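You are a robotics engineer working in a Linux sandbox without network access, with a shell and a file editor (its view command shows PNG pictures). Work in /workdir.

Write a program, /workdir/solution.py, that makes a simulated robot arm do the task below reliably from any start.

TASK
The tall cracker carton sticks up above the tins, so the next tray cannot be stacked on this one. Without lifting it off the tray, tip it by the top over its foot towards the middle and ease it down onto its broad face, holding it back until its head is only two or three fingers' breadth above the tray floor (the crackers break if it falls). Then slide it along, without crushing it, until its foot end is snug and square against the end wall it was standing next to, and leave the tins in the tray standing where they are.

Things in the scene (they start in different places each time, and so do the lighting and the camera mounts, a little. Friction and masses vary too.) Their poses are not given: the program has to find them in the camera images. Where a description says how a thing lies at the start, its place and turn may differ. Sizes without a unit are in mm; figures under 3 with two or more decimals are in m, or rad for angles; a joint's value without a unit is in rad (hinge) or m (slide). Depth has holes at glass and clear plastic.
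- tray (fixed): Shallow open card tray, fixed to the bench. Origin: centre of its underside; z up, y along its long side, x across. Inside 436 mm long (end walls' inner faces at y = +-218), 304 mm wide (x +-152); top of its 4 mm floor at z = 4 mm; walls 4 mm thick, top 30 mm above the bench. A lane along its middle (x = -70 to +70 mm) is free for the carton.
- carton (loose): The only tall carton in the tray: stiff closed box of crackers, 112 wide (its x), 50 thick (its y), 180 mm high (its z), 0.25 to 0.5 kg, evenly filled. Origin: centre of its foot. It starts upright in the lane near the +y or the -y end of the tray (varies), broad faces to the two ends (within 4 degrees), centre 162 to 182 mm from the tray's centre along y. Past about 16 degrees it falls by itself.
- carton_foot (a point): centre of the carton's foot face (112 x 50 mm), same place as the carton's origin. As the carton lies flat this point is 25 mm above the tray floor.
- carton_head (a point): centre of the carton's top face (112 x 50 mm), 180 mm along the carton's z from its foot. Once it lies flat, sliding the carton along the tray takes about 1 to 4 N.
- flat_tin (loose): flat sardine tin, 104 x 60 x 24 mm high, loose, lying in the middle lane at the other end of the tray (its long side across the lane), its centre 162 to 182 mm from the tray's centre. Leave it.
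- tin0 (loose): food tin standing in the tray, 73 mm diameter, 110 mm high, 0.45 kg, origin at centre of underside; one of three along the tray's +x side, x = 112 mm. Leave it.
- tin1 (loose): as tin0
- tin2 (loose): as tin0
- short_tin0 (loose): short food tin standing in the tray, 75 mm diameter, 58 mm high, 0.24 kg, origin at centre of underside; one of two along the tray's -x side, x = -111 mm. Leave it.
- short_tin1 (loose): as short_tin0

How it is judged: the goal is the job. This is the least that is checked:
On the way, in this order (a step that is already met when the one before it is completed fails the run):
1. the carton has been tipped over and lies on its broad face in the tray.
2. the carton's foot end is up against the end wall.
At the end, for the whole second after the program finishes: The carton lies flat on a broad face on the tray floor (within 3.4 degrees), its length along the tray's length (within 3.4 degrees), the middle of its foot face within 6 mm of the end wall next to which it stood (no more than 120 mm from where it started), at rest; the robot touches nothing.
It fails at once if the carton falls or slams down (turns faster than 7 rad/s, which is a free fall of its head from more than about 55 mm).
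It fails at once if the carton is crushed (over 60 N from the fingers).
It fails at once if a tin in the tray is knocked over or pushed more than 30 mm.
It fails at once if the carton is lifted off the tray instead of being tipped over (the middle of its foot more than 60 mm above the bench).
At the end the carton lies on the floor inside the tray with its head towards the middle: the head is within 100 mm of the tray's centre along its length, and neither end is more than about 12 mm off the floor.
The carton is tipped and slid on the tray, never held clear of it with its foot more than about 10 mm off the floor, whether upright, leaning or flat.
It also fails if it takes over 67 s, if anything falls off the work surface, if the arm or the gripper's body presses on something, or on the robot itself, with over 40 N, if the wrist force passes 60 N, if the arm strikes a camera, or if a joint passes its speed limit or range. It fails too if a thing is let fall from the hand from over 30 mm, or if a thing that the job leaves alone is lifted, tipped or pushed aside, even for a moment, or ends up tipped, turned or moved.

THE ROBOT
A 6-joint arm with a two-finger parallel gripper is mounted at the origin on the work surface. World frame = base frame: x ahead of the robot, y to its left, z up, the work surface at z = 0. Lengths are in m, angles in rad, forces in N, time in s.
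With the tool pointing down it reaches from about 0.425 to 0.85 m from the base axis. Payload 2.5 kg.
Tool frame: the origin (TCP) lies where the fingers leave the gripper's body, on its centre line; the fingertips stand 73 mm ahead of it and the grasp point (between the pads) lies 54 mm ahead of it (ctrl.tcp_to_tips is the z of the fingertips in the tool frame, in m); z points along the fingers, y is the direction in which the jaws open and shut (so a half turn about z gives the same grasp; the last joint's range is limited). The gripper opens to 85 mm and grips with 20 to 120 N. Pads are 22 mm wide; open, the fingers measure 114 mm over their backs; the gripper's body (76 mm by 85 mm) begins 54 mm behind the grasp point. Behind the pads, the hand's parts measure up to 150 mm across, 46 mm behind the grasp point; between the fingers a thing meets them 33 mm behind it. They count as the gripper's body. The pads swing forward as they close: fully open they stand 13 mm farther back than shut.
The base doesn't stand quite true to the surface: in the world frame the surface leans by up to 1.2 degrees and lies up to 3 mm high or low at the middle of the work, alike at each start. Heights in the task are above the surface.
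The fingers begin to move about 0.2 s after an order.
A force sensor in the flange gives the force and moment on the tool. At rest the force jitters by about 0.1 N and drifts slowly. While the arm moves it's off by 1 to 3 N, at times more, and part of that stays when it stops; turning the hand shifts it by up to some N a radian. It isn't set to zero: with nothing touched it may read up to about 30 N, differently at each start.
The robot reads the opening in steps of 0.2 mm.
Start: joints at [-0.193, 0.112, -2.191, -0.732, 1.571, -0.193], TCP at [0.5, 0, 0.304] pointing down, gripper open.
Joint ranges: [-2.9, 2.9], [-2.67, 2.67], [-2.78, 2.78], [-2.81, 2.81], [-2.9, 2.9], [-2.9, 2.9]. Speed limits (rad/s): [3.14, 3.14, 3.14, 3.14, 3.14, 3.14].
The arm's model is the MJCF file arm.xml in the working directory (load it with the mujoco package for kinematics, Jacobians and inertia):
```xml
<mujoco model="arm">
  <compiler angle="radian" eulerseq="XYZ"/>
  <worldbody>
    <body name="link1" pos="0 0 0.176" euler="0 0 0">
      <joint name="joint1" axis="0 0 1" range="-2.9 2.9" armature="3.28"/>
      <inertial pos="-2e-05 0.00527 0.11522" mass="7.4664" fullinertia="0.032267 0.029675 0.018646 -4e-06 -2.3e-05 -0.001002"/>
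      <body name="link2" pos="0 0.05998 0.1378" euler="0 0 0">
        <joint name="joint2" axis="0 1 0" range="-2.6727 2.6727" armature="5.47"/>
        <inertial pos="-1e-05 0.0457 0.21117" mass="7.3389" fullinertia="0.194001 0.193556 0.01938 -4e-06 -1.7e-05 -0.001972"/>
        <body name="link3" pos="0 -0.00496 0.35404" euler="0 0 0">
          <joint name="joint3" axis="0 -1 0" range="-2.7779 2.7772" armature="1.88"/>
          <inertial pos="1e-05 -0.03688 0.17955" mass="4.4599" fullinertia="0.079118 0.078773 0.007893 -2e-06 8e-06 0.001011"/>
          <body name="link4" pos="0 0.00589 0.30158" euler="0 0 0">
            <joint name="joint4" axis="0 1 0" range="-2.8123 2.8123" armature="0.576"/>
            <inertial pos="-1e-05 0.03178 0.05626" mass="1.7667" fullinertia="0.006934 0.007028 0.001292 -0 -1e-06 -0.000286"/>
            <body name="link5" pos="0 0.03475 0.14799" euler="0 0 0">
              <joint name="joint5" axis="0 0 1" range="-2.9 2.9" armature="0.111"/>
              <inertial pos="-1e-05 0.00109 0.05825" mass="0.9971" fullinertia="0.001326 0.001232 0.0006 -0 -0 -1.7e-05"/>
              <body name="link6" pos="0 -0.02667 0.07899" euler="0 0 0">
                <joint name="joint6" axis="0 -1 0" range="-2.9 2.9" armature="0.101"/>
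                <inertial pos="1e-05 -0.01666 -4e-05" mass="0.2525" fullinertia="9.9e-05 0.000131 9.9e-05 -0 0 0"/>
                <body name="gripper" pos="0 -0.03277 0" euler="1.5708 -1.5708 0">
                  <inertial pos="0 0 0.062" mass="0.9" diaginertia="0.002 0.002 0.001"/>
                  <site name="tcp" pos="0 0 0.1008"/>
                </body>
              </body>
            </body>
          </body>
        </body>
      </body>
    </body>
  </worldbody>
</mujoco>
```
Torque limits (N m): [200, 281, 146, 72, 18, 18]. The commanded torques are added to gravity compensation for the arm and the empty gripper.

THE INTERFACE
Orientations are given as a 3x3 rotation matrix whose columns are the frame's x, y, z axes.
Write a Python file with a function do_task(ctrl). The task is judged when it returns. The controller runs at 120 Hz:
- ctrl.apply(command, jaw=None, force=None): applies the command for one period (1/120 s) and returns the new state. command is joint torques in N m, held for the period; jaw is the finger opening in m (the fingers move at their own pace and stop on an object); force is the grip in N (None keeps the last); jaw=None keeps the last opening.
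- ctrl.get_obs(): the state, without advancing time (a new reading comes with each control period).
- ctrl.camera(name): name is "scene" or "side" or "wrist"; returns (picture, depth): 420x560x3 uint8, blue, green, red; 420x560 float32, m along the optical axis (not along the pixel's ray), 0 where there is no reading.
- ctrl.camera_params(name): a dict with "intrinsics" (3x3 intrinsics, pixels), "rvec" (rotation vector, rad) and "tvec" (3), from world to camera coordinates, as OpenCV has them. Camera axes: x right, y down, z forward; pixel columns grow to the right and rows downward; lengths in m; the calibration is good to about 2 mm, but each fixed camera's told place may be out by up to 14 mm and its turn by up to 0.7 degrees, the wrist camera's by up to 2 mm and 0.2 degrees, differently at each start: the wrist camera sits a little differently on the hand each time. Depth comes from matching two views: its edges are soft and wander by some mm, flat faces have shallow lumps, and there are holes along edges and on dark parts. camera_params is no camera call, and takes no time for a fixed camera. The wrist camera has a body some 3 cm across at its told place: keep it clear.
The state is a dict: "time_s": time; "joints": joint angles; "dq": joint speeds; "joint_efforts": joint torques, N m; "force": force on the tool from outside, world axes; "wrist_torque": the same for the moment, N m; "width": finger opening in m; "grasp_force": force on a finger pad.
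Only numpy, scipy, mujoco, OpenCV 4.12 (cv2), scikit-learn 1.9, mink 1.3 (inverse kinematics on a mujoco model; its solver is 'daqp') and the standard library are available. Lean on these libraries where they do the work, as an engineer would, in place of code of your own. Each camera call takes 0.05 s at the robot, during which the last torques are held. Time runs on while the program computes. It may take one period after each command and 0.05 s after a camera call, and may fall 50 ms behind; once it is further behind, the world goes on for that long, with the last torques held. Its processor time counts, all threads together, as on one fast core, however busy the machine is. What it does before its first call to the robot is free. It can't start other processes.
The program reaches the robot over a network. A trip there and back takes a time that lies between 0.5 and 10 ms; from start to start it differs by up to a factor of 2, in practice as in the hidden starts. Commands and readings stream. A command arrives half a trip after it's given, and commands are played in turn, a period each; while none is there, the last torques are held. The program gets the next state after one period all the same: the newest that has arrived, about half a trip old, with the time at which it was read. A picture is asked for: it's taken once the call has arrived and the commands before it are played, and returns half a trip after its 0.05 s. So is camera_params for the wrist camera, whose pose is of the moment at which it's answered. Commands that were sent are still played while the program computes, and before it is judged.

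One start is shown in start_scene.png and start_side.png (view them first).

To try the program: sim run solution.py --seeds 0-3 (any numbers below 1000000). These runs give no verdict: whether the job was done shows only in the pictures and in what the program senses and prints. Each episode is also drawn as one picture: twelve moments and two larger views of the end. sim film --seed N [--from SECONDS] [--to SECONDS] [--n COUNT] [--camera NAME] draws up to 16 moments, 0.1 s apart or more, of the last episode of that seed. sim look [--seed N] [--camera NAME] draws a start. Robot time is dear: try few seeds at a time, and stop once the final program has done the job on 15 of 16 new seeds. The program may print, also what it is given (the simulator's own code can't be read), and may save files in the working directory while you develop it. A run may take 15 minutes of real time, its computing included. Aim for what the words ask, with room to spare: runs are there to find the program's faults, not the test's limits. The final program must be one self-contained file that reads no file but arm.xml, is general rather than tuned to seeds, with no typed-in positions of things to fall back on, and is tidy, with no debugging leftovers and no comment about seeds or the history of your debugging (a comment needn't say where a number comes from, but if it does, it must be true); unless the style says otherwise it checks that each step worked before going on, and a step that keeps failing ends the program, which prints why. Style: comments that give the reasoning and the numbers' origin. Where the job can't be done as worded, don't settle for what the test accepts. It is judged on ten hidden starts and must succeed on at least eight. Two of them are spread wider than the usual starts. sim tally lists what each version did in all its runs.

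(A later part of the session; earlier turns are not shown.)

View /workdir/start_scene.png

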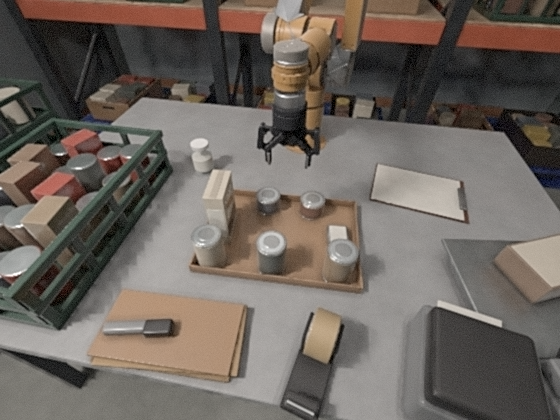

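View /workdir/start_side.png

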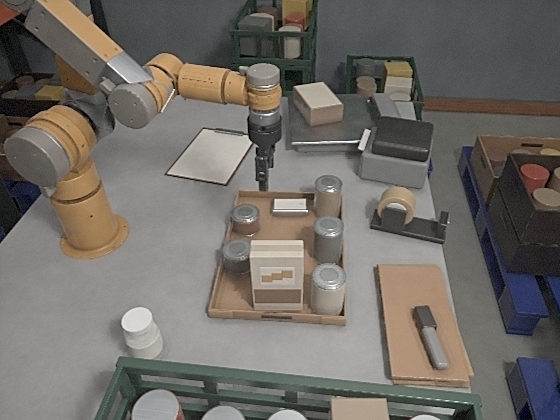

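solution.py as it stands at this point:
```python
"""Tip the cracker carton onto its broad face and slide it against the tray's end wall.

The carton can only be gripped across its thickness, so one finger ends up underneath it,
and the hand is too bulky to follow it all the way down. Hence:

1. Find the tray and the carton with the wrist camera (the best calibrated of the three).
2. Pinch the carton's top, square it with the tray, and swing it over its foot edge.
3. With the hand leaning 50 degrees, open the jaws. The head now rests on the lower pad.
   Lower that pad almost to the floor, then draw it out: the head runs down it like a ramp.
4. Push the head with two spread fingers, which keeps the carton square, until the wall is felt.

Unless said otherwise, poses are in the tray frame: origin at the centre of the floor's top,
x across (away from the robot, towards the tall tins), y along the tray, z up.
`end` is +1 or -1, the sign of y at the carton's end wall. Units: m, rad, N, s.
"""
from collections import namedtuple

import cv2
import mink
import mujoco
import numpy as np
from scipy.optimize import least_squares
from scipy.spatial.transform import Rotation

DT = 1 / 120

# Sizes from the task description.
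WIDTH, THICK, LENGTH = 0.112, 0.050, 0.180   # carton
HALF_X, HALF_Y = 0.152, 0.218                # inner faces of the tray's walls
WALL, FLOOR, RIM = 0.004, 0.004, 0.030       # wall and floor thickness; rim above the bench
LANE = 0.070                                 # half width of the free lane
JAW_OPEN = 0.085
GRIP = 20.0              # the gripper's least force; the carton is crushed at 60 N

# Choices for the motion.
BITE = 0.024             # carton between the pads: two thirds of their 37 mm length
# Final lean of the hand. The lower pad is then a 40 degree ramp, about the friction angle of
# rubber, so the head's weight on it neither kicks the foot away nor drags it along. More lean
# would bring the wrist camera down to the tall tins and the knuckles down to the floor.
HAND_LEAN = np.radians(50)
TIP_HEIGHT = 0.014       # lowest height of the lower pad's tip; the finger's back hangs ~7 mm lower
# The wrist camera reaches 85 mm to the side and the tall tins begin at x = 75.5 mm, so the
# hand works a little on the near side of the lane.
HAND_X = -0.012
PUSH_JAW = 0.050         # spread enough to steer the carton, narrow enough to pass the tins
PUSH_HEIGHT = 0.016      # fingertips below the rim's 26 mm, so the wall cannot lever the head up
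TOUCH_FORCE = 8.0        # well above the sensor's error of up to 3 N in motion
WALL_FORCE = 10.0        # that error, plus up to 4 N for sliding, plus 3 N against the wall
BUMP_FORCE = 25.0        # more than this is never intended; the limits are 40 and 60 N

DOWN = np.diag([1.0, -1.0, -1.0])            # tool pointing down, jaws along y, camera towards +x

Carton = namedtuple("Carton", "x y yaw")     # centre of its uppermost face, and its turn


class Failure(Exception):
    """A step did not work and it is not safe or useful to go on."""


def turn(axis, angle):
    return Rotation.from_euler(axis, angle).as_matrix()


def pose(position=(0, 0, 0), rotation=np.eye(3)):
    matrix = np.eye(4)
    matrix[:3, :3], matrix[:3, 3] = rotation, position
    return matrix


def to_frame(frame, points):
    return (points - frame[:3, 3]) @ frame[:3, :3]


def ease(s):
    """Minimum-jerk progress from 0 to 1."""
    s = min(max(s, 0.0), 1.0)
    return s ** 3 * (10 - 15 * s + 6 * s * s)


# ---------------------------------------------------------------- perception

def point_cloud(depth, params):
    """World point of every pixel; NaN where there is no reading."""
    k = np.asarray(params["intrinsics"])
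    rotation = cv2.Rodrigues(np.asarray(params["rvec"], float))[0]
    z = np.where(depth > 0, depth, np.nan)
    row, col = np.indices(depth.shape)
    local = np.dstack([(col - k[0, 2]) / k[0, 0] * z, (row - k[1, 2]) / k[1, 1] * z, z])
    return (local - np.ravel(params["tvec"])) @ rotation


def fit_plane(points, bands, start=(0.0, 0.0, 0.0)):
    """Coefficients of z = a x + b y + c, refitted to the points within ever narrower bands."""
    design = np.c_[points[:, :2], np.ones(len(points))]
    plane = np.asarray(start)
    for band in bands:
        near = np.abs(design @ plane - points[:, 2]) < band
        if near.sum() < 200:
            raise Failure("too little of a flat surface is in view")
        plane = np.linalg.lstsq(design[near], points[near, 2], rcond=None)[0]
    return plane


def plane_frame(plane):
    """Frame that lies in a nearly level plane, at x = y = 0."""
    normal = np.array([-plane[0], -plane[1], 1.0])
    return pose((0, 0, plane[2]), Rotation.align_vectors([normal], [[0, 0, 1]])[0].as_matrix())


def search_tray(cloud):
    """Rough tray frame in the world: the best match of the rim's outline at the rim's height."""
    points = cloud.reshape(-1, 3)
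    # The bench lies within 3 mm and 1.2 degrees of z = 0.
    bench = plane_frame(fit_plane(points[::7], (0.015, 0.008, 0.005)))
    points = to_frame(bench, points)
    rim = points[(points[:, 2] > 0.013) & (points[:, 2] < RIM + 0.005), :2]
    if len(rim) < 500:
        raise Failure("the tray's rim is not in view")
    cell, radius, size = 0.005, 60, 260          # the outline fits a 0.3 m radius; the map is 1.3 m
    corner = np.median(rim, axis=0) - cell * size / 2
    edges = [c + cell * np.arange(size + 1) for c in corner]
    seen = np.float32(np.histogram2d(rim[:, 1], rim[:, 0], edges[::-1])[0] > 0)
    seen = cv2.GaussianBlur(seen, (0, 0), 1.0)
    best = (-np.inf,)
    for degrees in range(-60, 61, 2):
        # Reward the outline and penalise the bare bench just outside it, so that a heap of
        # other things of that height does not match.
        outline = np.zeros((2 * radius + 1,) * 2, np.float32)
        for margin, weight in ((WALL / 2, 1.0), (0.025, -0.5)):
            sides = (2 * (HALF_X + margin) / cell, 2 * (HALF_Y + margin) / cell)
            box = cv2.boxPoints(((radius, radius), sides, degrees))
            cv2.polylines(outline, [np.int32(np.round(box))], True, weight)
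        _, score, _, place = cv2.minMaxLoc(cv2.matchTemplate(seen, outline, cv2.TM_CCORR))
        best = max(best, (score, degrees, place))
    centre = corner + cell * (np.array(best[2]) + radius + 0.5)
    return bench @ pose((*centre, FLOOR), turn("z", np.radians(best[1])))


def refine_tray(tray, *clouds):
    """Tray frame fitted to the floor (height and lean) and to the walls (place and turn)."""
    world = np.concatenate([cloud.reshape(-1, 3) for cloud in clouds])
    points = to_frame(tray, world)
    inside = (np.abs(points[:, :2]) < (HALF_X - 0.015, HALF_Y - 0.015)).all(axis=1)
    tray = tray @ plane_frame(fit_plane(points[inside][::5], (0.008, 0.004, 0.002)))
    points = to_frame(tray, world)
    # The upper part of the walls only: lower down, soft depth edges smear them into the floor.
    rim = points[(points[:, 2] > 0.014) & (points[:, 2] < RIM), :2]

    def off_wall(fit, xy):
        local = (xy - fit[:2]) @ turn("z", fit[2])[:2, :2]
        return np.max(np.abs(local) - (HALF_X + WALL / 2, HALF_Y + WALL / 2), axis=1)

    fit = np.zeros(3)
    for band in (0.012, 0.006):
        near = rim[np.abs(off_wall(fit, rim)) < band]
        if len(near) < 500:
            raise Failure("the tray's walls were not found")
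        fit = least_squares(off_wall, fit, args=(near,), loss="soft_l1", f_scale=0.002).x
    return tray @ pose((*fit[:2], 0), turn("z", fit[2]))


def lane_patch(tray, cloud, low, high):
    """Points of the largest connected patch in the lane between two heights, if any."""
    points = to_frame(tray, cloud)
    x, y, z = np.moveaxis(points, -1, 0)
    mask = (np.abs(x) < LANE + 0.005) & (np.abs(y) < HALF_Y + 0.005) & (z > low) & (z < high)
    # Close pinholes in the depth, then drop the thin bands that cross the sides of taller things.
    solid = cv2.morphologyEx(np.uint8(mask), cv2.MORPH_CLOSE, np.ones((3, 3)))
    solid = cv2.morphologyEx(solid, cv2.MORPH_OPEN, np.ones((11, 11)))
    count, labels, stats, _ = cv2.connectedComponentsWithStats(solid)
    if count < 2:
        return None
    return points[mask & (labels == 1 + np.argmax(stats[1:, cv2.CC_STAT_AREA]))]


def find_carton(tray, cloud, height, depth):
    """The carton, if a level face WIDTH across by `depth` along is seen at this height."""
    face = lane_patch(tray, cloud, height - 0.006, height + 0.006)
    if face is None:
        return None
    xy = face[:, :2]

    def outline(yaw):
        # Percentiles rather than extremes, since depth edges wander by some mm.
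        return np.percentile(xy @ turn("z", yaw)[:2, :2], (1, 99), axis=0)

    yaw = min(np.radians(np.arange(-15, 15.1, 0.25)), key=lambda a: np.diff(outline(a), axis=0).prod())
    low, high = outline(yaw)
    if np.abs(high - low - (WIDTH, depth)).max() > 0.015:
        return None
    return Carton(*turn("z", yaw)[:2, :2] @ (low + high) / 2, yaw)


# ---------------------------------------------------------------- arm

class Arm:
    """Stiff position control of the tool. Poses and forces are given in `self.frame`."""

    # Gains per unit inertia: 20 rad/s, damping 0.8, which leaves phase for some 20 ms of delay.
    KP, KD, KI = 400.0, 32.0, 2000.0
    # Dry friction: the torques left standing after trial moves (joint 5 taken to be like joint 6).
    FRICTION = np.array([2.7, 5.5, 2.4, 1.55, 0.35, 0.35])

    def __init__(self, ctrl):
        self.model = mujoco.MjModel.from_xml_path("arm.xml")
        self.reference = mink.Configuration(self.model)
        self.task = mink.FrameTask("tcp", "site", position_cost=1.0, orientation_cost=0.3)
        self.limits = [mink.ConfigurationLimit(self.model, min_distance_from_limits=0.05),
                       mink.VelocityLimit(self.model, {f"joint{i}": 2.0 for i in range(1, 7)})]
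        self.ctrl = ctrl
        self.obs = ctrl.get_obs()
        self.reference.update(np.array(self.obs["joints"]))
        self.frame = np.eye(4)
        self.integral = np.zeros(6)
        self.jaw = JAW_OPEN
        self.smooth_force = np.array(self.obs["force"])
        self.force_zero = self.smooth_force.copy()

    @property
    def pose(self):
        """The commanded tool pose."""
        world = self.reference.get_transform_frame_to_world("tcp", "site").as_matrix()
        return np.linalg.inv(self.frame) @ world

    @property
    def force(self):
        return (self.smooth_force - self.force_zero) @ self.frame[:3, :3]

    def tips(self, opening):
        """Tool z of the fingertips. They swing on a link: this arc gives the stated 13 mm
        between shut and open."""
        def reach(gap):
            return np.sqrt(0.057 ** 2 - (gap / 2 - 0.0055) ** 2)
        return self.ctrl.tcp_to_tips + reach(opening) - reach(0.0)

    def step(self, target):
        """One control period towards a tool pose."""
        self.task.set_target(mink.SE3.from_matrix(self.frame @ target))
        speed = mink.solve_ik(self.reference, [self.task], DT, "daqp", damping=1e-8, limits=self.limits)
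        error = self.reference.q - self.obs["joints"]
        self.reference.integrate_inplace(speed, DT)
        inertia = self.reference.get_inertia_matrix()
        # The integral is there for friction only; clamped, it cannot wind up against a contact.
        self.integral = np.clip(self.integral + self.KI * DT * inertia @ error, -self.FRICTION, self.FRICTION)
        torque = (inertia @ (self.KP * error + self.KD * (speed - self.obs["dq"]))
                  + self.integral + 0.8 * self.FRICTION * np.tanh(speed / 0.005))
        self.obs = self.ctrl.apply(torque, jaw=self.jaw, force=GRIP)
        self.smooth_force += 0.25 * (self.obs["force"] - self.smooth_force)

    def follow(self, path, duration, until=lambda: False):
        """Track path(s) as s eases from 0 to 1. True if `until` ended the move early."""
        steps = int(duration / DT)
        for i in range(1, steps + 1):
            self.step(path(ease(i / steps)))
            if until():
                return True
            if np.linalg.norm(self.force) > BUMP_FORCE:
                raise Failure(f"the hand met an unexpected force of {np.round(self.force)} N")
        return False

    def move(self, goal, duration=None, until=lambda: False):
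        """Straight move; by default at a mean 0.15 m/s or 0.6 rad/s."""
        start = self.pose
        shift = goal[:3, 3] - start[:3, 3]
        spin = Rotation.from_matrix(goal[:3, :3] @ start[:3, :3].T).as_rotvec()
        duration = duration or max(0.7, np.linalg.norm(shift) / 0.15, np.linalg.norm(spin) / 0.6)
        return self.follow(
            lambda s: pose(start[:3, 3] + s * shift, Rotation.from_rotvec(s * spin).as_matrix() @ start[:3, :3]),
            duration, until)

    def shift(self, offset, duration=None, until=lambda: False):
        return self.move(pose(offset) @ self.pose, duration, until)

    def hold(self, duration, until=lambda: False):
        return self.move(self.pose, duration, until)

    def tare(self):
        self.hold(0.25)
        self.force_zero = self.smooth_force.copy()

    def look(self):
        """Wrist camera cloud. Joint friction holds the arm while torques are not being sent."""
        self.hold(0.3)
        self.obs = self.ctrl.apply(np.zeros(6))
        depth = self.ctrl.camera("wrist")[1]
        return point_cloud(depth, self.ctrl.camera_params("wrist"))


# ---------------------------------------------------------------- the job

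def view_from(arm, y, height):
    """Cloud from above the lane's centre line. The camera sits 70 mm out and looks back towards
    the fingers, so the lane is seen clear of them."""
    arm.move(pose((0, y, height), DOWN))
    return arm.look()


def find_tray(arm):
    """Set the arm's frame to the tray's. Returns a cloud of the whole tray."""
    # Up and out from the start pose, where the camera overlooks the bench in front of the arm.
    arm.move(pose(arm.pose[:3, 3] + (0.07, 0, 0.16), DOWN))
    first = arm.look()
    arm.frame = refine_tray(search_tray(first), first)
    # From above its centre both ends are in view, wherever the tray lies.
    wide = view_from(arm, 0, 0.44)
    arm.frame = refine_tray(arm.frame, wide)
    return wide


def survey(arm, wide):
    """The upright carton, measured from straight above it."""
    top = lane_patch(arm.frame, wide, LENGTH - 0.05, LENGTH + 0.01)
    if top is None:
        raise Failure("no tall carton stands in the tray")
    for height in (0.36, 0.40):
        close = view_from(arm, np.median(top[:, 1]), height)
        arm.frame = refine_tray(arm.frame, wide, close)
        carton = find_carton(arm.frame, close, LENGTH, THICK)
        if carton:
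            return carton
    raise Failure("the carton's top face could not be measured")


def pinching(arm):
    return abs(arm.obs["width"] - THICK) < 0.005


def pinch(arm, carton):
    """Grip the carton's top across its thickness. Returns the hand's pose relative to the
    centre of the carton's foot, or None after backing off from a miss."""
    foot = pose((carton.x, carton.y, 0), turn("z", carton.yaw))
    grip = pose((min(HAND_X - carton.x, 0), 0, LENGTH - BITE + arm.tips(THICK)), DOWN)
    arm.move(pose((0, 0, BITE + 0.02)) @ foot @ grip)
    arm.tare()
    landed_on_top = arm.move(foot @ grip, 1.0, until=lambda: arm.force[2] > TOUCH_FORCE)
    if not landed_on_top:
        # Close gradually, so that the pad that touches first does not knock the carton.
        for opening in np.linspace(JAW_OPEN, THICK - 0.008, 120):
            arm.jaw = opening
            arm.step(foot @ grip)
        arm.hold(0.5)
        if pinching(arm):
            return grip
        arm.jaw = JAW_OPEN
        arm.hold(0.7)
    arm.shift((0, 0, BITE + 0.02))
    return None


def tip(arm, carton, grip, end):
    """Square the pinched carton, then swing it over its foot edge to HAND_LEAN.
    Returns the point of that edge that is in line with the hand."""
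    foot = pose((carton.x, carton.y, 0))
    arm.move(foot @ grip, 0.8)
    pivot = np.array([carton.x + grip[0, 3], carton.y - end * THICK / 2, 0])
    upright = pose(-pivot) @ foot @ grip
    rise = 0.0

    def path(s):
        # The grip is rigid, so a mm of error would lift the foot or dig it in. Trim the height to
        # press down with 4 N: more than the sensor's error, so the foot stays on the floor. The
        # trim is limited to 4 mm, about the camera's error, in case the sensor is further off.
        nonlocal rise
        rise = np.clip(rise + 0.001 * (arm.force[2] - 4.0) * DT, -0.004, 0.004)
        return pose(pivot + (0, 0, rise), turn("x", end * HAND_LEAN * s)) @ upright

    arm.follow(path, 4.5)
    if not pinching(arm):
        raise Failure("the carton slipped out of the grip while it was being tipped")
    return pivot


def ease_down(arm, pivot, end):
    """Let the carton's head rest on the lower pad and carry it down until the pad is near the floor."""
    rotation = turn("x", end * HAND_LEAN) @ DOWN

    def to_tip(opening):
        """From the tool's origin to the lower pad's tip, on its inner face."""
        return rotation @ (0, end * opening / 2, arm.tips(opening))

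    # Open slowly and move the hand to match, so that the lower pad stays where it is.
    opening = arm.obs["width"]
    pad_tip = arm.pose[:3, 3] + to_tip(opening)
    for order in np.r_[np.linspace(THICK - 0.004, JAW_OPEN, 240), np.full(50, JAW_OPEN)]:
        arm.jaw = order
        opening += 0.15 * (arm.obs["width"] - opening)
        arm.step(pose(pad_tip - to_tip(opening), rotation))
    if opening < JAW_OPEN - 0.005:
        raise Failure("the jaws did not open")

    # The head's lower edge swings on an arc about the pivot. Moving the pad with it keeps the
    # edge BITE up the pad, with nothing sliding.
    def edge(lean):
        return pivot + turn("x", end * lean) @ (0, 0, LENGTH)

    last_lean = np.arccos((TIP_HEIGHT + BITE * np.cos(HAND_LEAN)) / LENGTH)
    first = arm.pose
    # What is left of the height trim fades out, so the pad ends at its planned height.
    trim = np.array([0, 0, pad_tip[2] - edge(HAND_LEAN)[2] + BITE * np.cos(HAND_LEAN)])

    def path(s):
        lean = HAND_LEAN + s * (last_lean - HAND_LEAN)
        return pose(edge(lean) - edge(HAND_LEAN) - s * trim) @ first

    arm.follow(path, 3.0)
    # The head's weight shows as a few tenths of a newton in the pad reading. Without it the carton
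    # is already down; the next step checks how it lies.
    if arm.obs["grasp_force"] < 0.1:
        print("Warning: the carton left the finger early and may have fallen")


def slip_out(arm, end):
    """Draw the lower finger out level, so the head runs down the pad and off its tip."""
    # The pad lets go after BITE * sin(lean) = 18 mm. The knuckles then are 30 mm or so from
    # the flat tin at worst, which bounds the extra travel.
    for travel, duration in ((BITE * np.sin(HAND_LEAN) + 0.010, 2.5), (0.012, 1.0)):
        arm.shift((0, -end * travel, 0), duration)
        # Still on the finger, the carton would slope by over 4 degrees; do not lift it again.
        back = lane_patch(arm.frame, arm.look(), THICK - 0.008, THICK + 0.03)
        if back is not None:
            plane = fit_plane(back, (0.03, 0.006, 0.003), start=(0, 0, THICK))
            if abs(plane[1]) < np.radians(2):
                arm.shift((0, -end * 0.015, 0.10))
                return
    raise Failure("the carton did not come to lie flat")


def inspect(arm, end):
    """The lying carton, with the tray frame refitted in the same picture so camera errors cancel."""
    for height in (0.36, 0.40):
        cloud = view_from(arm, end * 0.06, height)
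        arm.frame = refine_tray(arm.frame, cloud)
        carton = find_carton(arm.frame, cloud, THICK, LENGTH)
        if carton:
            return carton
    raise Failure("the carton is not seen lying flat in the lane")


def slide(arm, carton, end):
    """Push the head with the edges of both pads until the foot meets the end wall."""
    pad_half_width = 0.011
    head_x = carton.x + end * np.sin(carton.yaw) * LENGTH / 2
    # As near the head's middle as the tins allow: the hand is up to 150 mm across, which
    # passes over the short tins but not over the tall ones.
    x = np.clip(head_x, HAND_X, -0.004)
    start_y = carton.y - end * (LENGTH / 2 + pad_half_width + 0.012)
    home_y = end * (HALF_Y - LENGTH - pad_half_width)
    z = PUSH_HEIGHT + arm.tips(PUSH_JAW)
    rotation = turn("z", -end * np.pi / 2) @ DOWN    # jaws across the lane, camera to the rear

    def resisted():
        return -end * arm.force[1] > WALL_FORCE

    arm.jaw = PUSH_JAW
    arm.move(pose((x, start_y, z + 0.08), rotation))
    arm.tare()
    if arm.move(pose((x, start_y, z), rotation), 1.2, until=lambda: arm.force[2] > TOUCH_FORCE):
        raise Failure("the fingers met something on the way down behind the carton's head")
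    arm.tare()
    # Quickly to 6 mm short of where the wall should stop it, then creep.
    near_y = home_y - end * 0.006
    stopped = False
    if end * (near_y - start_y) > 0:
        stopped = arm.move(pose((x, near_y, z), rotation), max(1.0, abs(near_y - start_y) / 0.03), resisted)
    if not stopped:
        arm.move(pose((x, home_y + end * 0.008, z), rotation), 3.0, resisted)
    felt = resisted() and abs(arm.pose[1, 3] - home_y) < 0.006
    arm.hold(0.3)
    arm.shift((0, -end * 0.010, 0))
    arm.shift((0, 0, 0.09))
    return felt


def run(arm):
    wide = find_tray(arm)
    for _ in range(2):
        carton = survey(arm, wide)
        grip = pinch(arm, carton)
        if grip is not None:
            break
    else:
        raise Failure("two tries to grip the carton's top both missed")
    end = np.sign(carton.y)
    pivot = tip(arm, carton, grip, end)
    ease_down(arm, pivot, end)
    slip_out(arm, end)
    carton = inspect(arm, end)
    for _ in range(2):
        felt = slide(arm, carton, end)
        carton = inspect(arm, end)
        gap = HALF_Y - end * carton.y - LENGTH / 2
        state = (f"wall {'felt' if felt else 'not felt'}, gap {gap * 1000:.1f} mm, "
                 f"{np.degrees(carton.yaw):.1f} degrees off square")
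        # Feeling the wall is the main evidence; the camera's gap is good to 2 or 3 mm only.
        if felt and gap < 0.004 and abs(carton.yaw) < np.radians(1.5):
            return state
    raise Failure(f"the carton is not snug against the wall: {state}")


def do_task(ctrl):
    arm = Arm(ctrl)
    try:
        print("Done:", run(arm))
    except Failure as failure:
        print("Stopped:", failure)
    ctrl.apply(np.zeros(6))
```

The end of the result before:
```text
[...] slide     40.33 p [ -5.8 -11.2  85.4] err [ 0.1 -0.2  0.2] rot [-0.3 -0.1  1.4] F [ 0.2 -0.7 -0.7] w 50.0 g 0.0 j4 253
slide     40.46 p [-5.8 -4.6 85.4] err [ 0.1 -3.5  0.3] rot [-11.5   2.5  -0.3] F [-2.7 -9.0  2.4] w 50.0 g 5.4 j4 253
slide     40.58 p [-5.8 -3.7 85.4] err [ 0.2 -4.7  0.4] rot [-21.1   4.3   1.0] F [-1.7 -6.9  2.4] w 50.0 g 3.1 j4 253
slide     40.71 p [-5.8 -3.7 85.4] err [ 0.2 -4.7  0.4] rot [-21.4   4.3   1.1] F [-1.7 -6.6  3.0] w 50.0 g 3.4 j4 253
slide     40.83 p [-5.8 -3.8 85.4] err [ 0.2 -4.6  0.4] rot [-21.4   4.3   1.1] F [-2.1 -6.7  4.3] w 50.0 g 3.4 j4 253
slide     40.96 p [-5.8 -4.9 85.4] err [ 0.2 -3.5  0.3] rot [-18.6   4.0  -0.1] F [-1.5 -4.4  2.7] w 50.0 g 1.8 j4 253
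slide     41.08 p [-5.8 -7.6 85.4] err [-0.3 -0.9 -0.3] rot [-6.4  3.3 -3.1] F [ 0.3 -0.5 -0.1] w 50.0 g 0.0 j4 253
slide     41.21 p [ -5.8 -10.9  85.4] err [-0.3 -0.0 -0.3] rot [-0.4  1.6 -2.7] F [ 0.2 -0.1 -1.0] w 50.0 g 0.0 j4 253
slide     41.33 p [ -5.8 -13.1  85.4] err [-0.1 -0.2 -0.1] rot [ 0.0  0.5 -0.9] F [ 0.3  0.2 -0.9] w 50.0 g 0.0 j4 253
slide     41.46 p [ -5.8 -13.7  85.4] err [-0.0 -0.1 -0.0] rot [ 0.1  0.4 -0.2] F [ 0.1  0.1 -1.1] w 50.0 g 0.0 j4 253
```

```bash
cd /workdir; cp solution.py dev/old.py; python - <<'E'
s=open('solution.py').read()
def r(a,b):
    global s
    assert s.count(a)==1,a
    s=s.replace(a,b)
r('''    seen = np.float32(np.histogram2d(rim[:, 1], rim[:, 0], edges[::-1])[0] > 0)
    seen = cv2.GaussianBlur(seen, (0, 0), 1.0)
''','''    seen = np.uint8(np.histogram2d(rim[:, 1], rim[:, 0], edges[::-1])[0] > 0)
    # Keep thin things only: the flat tin is as high as the rim and could pass for an end wall.
    seen = cv2.morphologyEx(seen, cv2.MORPH_TOPHAT, np.ones((6, 6)))
    seen = cv2.GaussianBlur(np.float32(seen), (0, 0), 1.0)
''')
r('''        # Reward the outline and penalise the bare bench just outside it, so that a heap of
        # other things of that height does not match.
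''','''        # Reward the outline, and penalise anything in the strip of bench around it: that is where
        # the walls would stick out if the outline had slid along the tray.
''')
r("((WALL / 2, 1.0), (0.025, -0.5)):","[(WALL / 2, 1.0)] + [(m, -0.15) for m in np.arange(0.02, 0.051, cell)]:")
r("0.005, 60, 260          # the outline fits a 0.3 m radius; the map is 1.3 m","0.005, 70, 260          # the outline fits a 0.35 m radius; the map is 1.3 m")
r('''def search_tray(cloud):''','''def search_tray(*clouds):''')
r('''    points = cloud.reshape(-1, 3)
    # The bench''','''    points = np.concatenate([cloud.reshape(-1, 3) for cloud in clouds])
    # The bench''')
r('''    arm.frame = refine_tray(search_tray(first), first)
    # From above its centre both ends are in view, wherever the tray lies.
    wide = view_from(arm, 0, 0.44)
    arm.frame = refine_tray(arm.frame, wide)
''','''    arm.frame = search_tray(first)
    # That view may have cut off an end. Search again with one from above the tray's centre.
    wide = view_from(arm, 0, 0.44)
    arm.frame = refine_tray(search_tray(first, wide), wide)
''')
r('''        if carton:
            return carton
    raise Failure("the carton's top face could not be measured")''','''        # It stands 162 to 182 mm from the centre; well outside that, the tray's fit is wrong.
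        if carton and 0.150 < abs(carton.y) < HALF_Y - THICK / 2:
            return carton
    raise Failure("no upright carton could be measured near an end wall")''')
r('''    @property
    def force(self):''','''    @property
    def fingertips(self):
        """Where the point between the fingertips really is; the wrist gives some mm under load."""
        actual = mink.Configuration(self.model, np.array(self.obs["joints"]))
        tool = actual.get_transform_frame_to_world("tcp", "site")
        return to_frame(self.frame, tool.apply(np.array([0, 0, self.tips(self.obs["width"])])))

    @property
    def force(self):''')
a=s.index("    # Quickly to 6 mm short"); b=s.index("    arm.hold(0.3)\n    arm.shift((0, -end * 0.010")
s=s[:a]+'''    # Quickly to 4 mm short of where the wall should stop it, then creep, allowing for the wrist's
    # give. The hand climbs 1.5 mm on the way, so that pad friction cannot press the head down and
    # jam it against the floor.
    near_y, far_y, climbed = home_y - end * 0.004, home_y + end * 0.014, z + 0.0015
    stopped = (arm.move(pose((x, near_y, climbed), rotation), max(1.0, abs(near_y - start_y) / 0.03), resisted)
               or arm.move(pose((x, far_y, climbed), rotation), 3.5, resisted))
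    felt = stopped and abs(arm.fingertips[1] - home_y) < 0.006
'''+s[b:]
r("arm.shift((0, -end * 0.010, 0))","arm.shift((0, -end * 0.015, 0))")
open('solution.py','w').write(s)
E
cat > dev/off2.py <<'E'
import sys,glob,pickle,time; sys.path[:0]=['.','dev']
from solution import *; import old
np.set_printoptions(precision=1,suppress=True,linewidth=170)
def desc(T,ref): D=np.linalg.inv(ref)@T; return np.r_[D[:2,3]*1e3,np.degrees(np.arctan2(D[1,0],D[0,0]))]
for fn in sorted(glob.glob('dev/log_*.pkl')):
    L,C=pickle.load(open(fn,'rb')); cs=[c[2].astype(float) for c in C]
    t=time.time(); T=refine_tray(search_tray(cs[0],cs[1]),cs[0],cs[1]); t=time.time()-t
    print(fn,'%.2f'%t,'old',desc(old.search_tray(cs[0]),T),'single views',*[desc(search_tray(c),T) for c in (cs[0],cs[1],cs[-2],cs[-1])],'final y',find_carton(refine_tray(T,cs[-1]),cs[-1],THICK,LENGTH))
    # stress: hide either end of the tray
    c=cs[0]; P=to_frame(T,c); out=[]
    for sg in (1,-1):
        cc=c.copy(); cc[sg*P[...,1]>.12]=np.nan; out.append(desc(search_tray(cc),T))
    print('    one end hidden',*out)
L,C=pickle.load(open('dev/log_220768008.pkl','rb')); ims=[]
for c in (C[0][2],C[1][2]):
    P=to_frame(C[1][1],c).reshape(-1,3); P=P[(P[:,2]>.009)&(P[:,2]<.031)&(abs(P[:,0])<.25)&(abs(P[:,1])<.35)]
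    I=np.zeros((500,700,3),'u1'); I[((.25-P[:,0])*1e3).astype(int),((.35-P[:,1])*1e3).astype(int)]=255
    cv2.rectangle(I,(350-218,250-152),(350+218,250+152),(0,0,255)); ims.append(I)
cv2.imwrite('m.png',np.hstack(ims))
E
python dev/off2.py
```

View /workdir/m.png

```text
dev/log_220189507.pkl 0.23 old [-2.4  3.7 -0.8] single views [-2.4  3.7 -0.8] [ -1.2 -78.1  -0.8] [   3.2 -218.9  -22.8] [-3.1 -0.6 -0.8] final y Carton(x=np.float64(-3.208380181711369e-05), y=np.float64(-0.06716689288915882), yaw=np.float64(-0.008726646259971648))
    one end hidden [ 1.5 -3.2 -0.8] [1.5 1.4 1.2]
dev/log_220304721.pkl 0.21 old [-0.7  3.2 -0.1] single views [-0.7  3.2 -0.1] [-0.6  0.4 -0.1] [-4.2 -0.2 -0.1] [-3.2 -4.1 -0.1] final y Carton(x=np.float64(-0.004147679870022229), y=np.float64(-0.1270160736929455), yaw=np.float64(0.004363323129985824))
    one end hidden [ -2.1 -90.5  -0.1] [ 0.1  4.2 -0.1]
dev/log_220305236.pkl 0.19 old [-0.   1.7  0.3] single views [-0.   1.7  0.3] [-3.   0.3  0.3] [-6.6 -1.5  0.3] [-8.  -1.9  0.3] final y Carton(x=np.float64(-0.009367939532296535), y=np.float64(0.12599845726426487), yaw=np.float64(0.0))
    one end hidden [-2.2 -0.8  0.3] [ -1.9 105.2   0.3]
dev/log_220305439.pkl 0.21 old [-2.5 -1.5 -0.3] single views [-2.5 -1.5 -0.3] [-3.  -5.6 -0.3] [-5.8  1.7 -0.3] [-3.8 -3.8 -0.3] final y Carton(x=np.float64(0.0035875875369488467), y=np.float64(-0.12590216491051154), yaw=np.float64(0.008726646259971648))
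    one end hidden [-1.  -0.7 -0.3] [ 0.5 -0.7 -0.3]
dev/log_220306730.pkl 0.19 old [-1.9 -3.5 -1.2] single views [-1.9 -3.5 -1.2] [-1.6 -1.4  0.8] [-4.8 -1.7  0.8] [-7.4  2.1  0.8] final y Carton(x=np.float64(-0.0019151104513080097), y=np.float64(0.1267939131586286), yaw=np.float64(0.004363323129985824))
    one end hidden [-1.8 -4.  -1.2] [-2.5 46.3 -1.2]
dev/log_220335125.pkl 0.19 old [-3.4  1.8 -0.6] single views [-3.1 -3.2 -0.6] [-2.   1.6 -0.6] [-0.  -0.5 -0.6] [-5.1 -0.1 -0.6] final y Carton(x=np.float64(0.0076398649935089024), y=np.float64(0.12591895657410043), yaw=np.float64(0.004363323129985824))
    one end hidden [ 0.  -1.6 -0.6] [  1.5 102.3  -0.6]
dev/log_220734491.pkl 0.18 old [-1.9 -3.1  0.9] single views [-1.9 -3.1  0.9] [ 0.3 -3.9  0.9] [0.1 1.7 0.9] [-0.2  1.   0.9] final y Carton(x=np.float64(0.0026716695520226895), y=np.float64(0.12529964893862908), yaw=np.float64(0.0))
    one end hidden [-1.1 -2.8 -1.1] [ 0.3 95.2 -1.1]
dev/log_220768008.pkl 0.18 old [-3.4 34.2 -0.3] single views [ 0.  -1.  -0.3] [ 0.7 -2.8 -0.3] [-0.8  1.  -0.3] [-0.3 -3.4 -0.3] final y Carton(x=np.float64(-0.006288744867944153), y=np.float64(0.12777423961894518), yaw=np.float64(0.0))
    one end hidden [-0.6 -3.5 -0.3] [-2.2 33.6 -0.3]
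```

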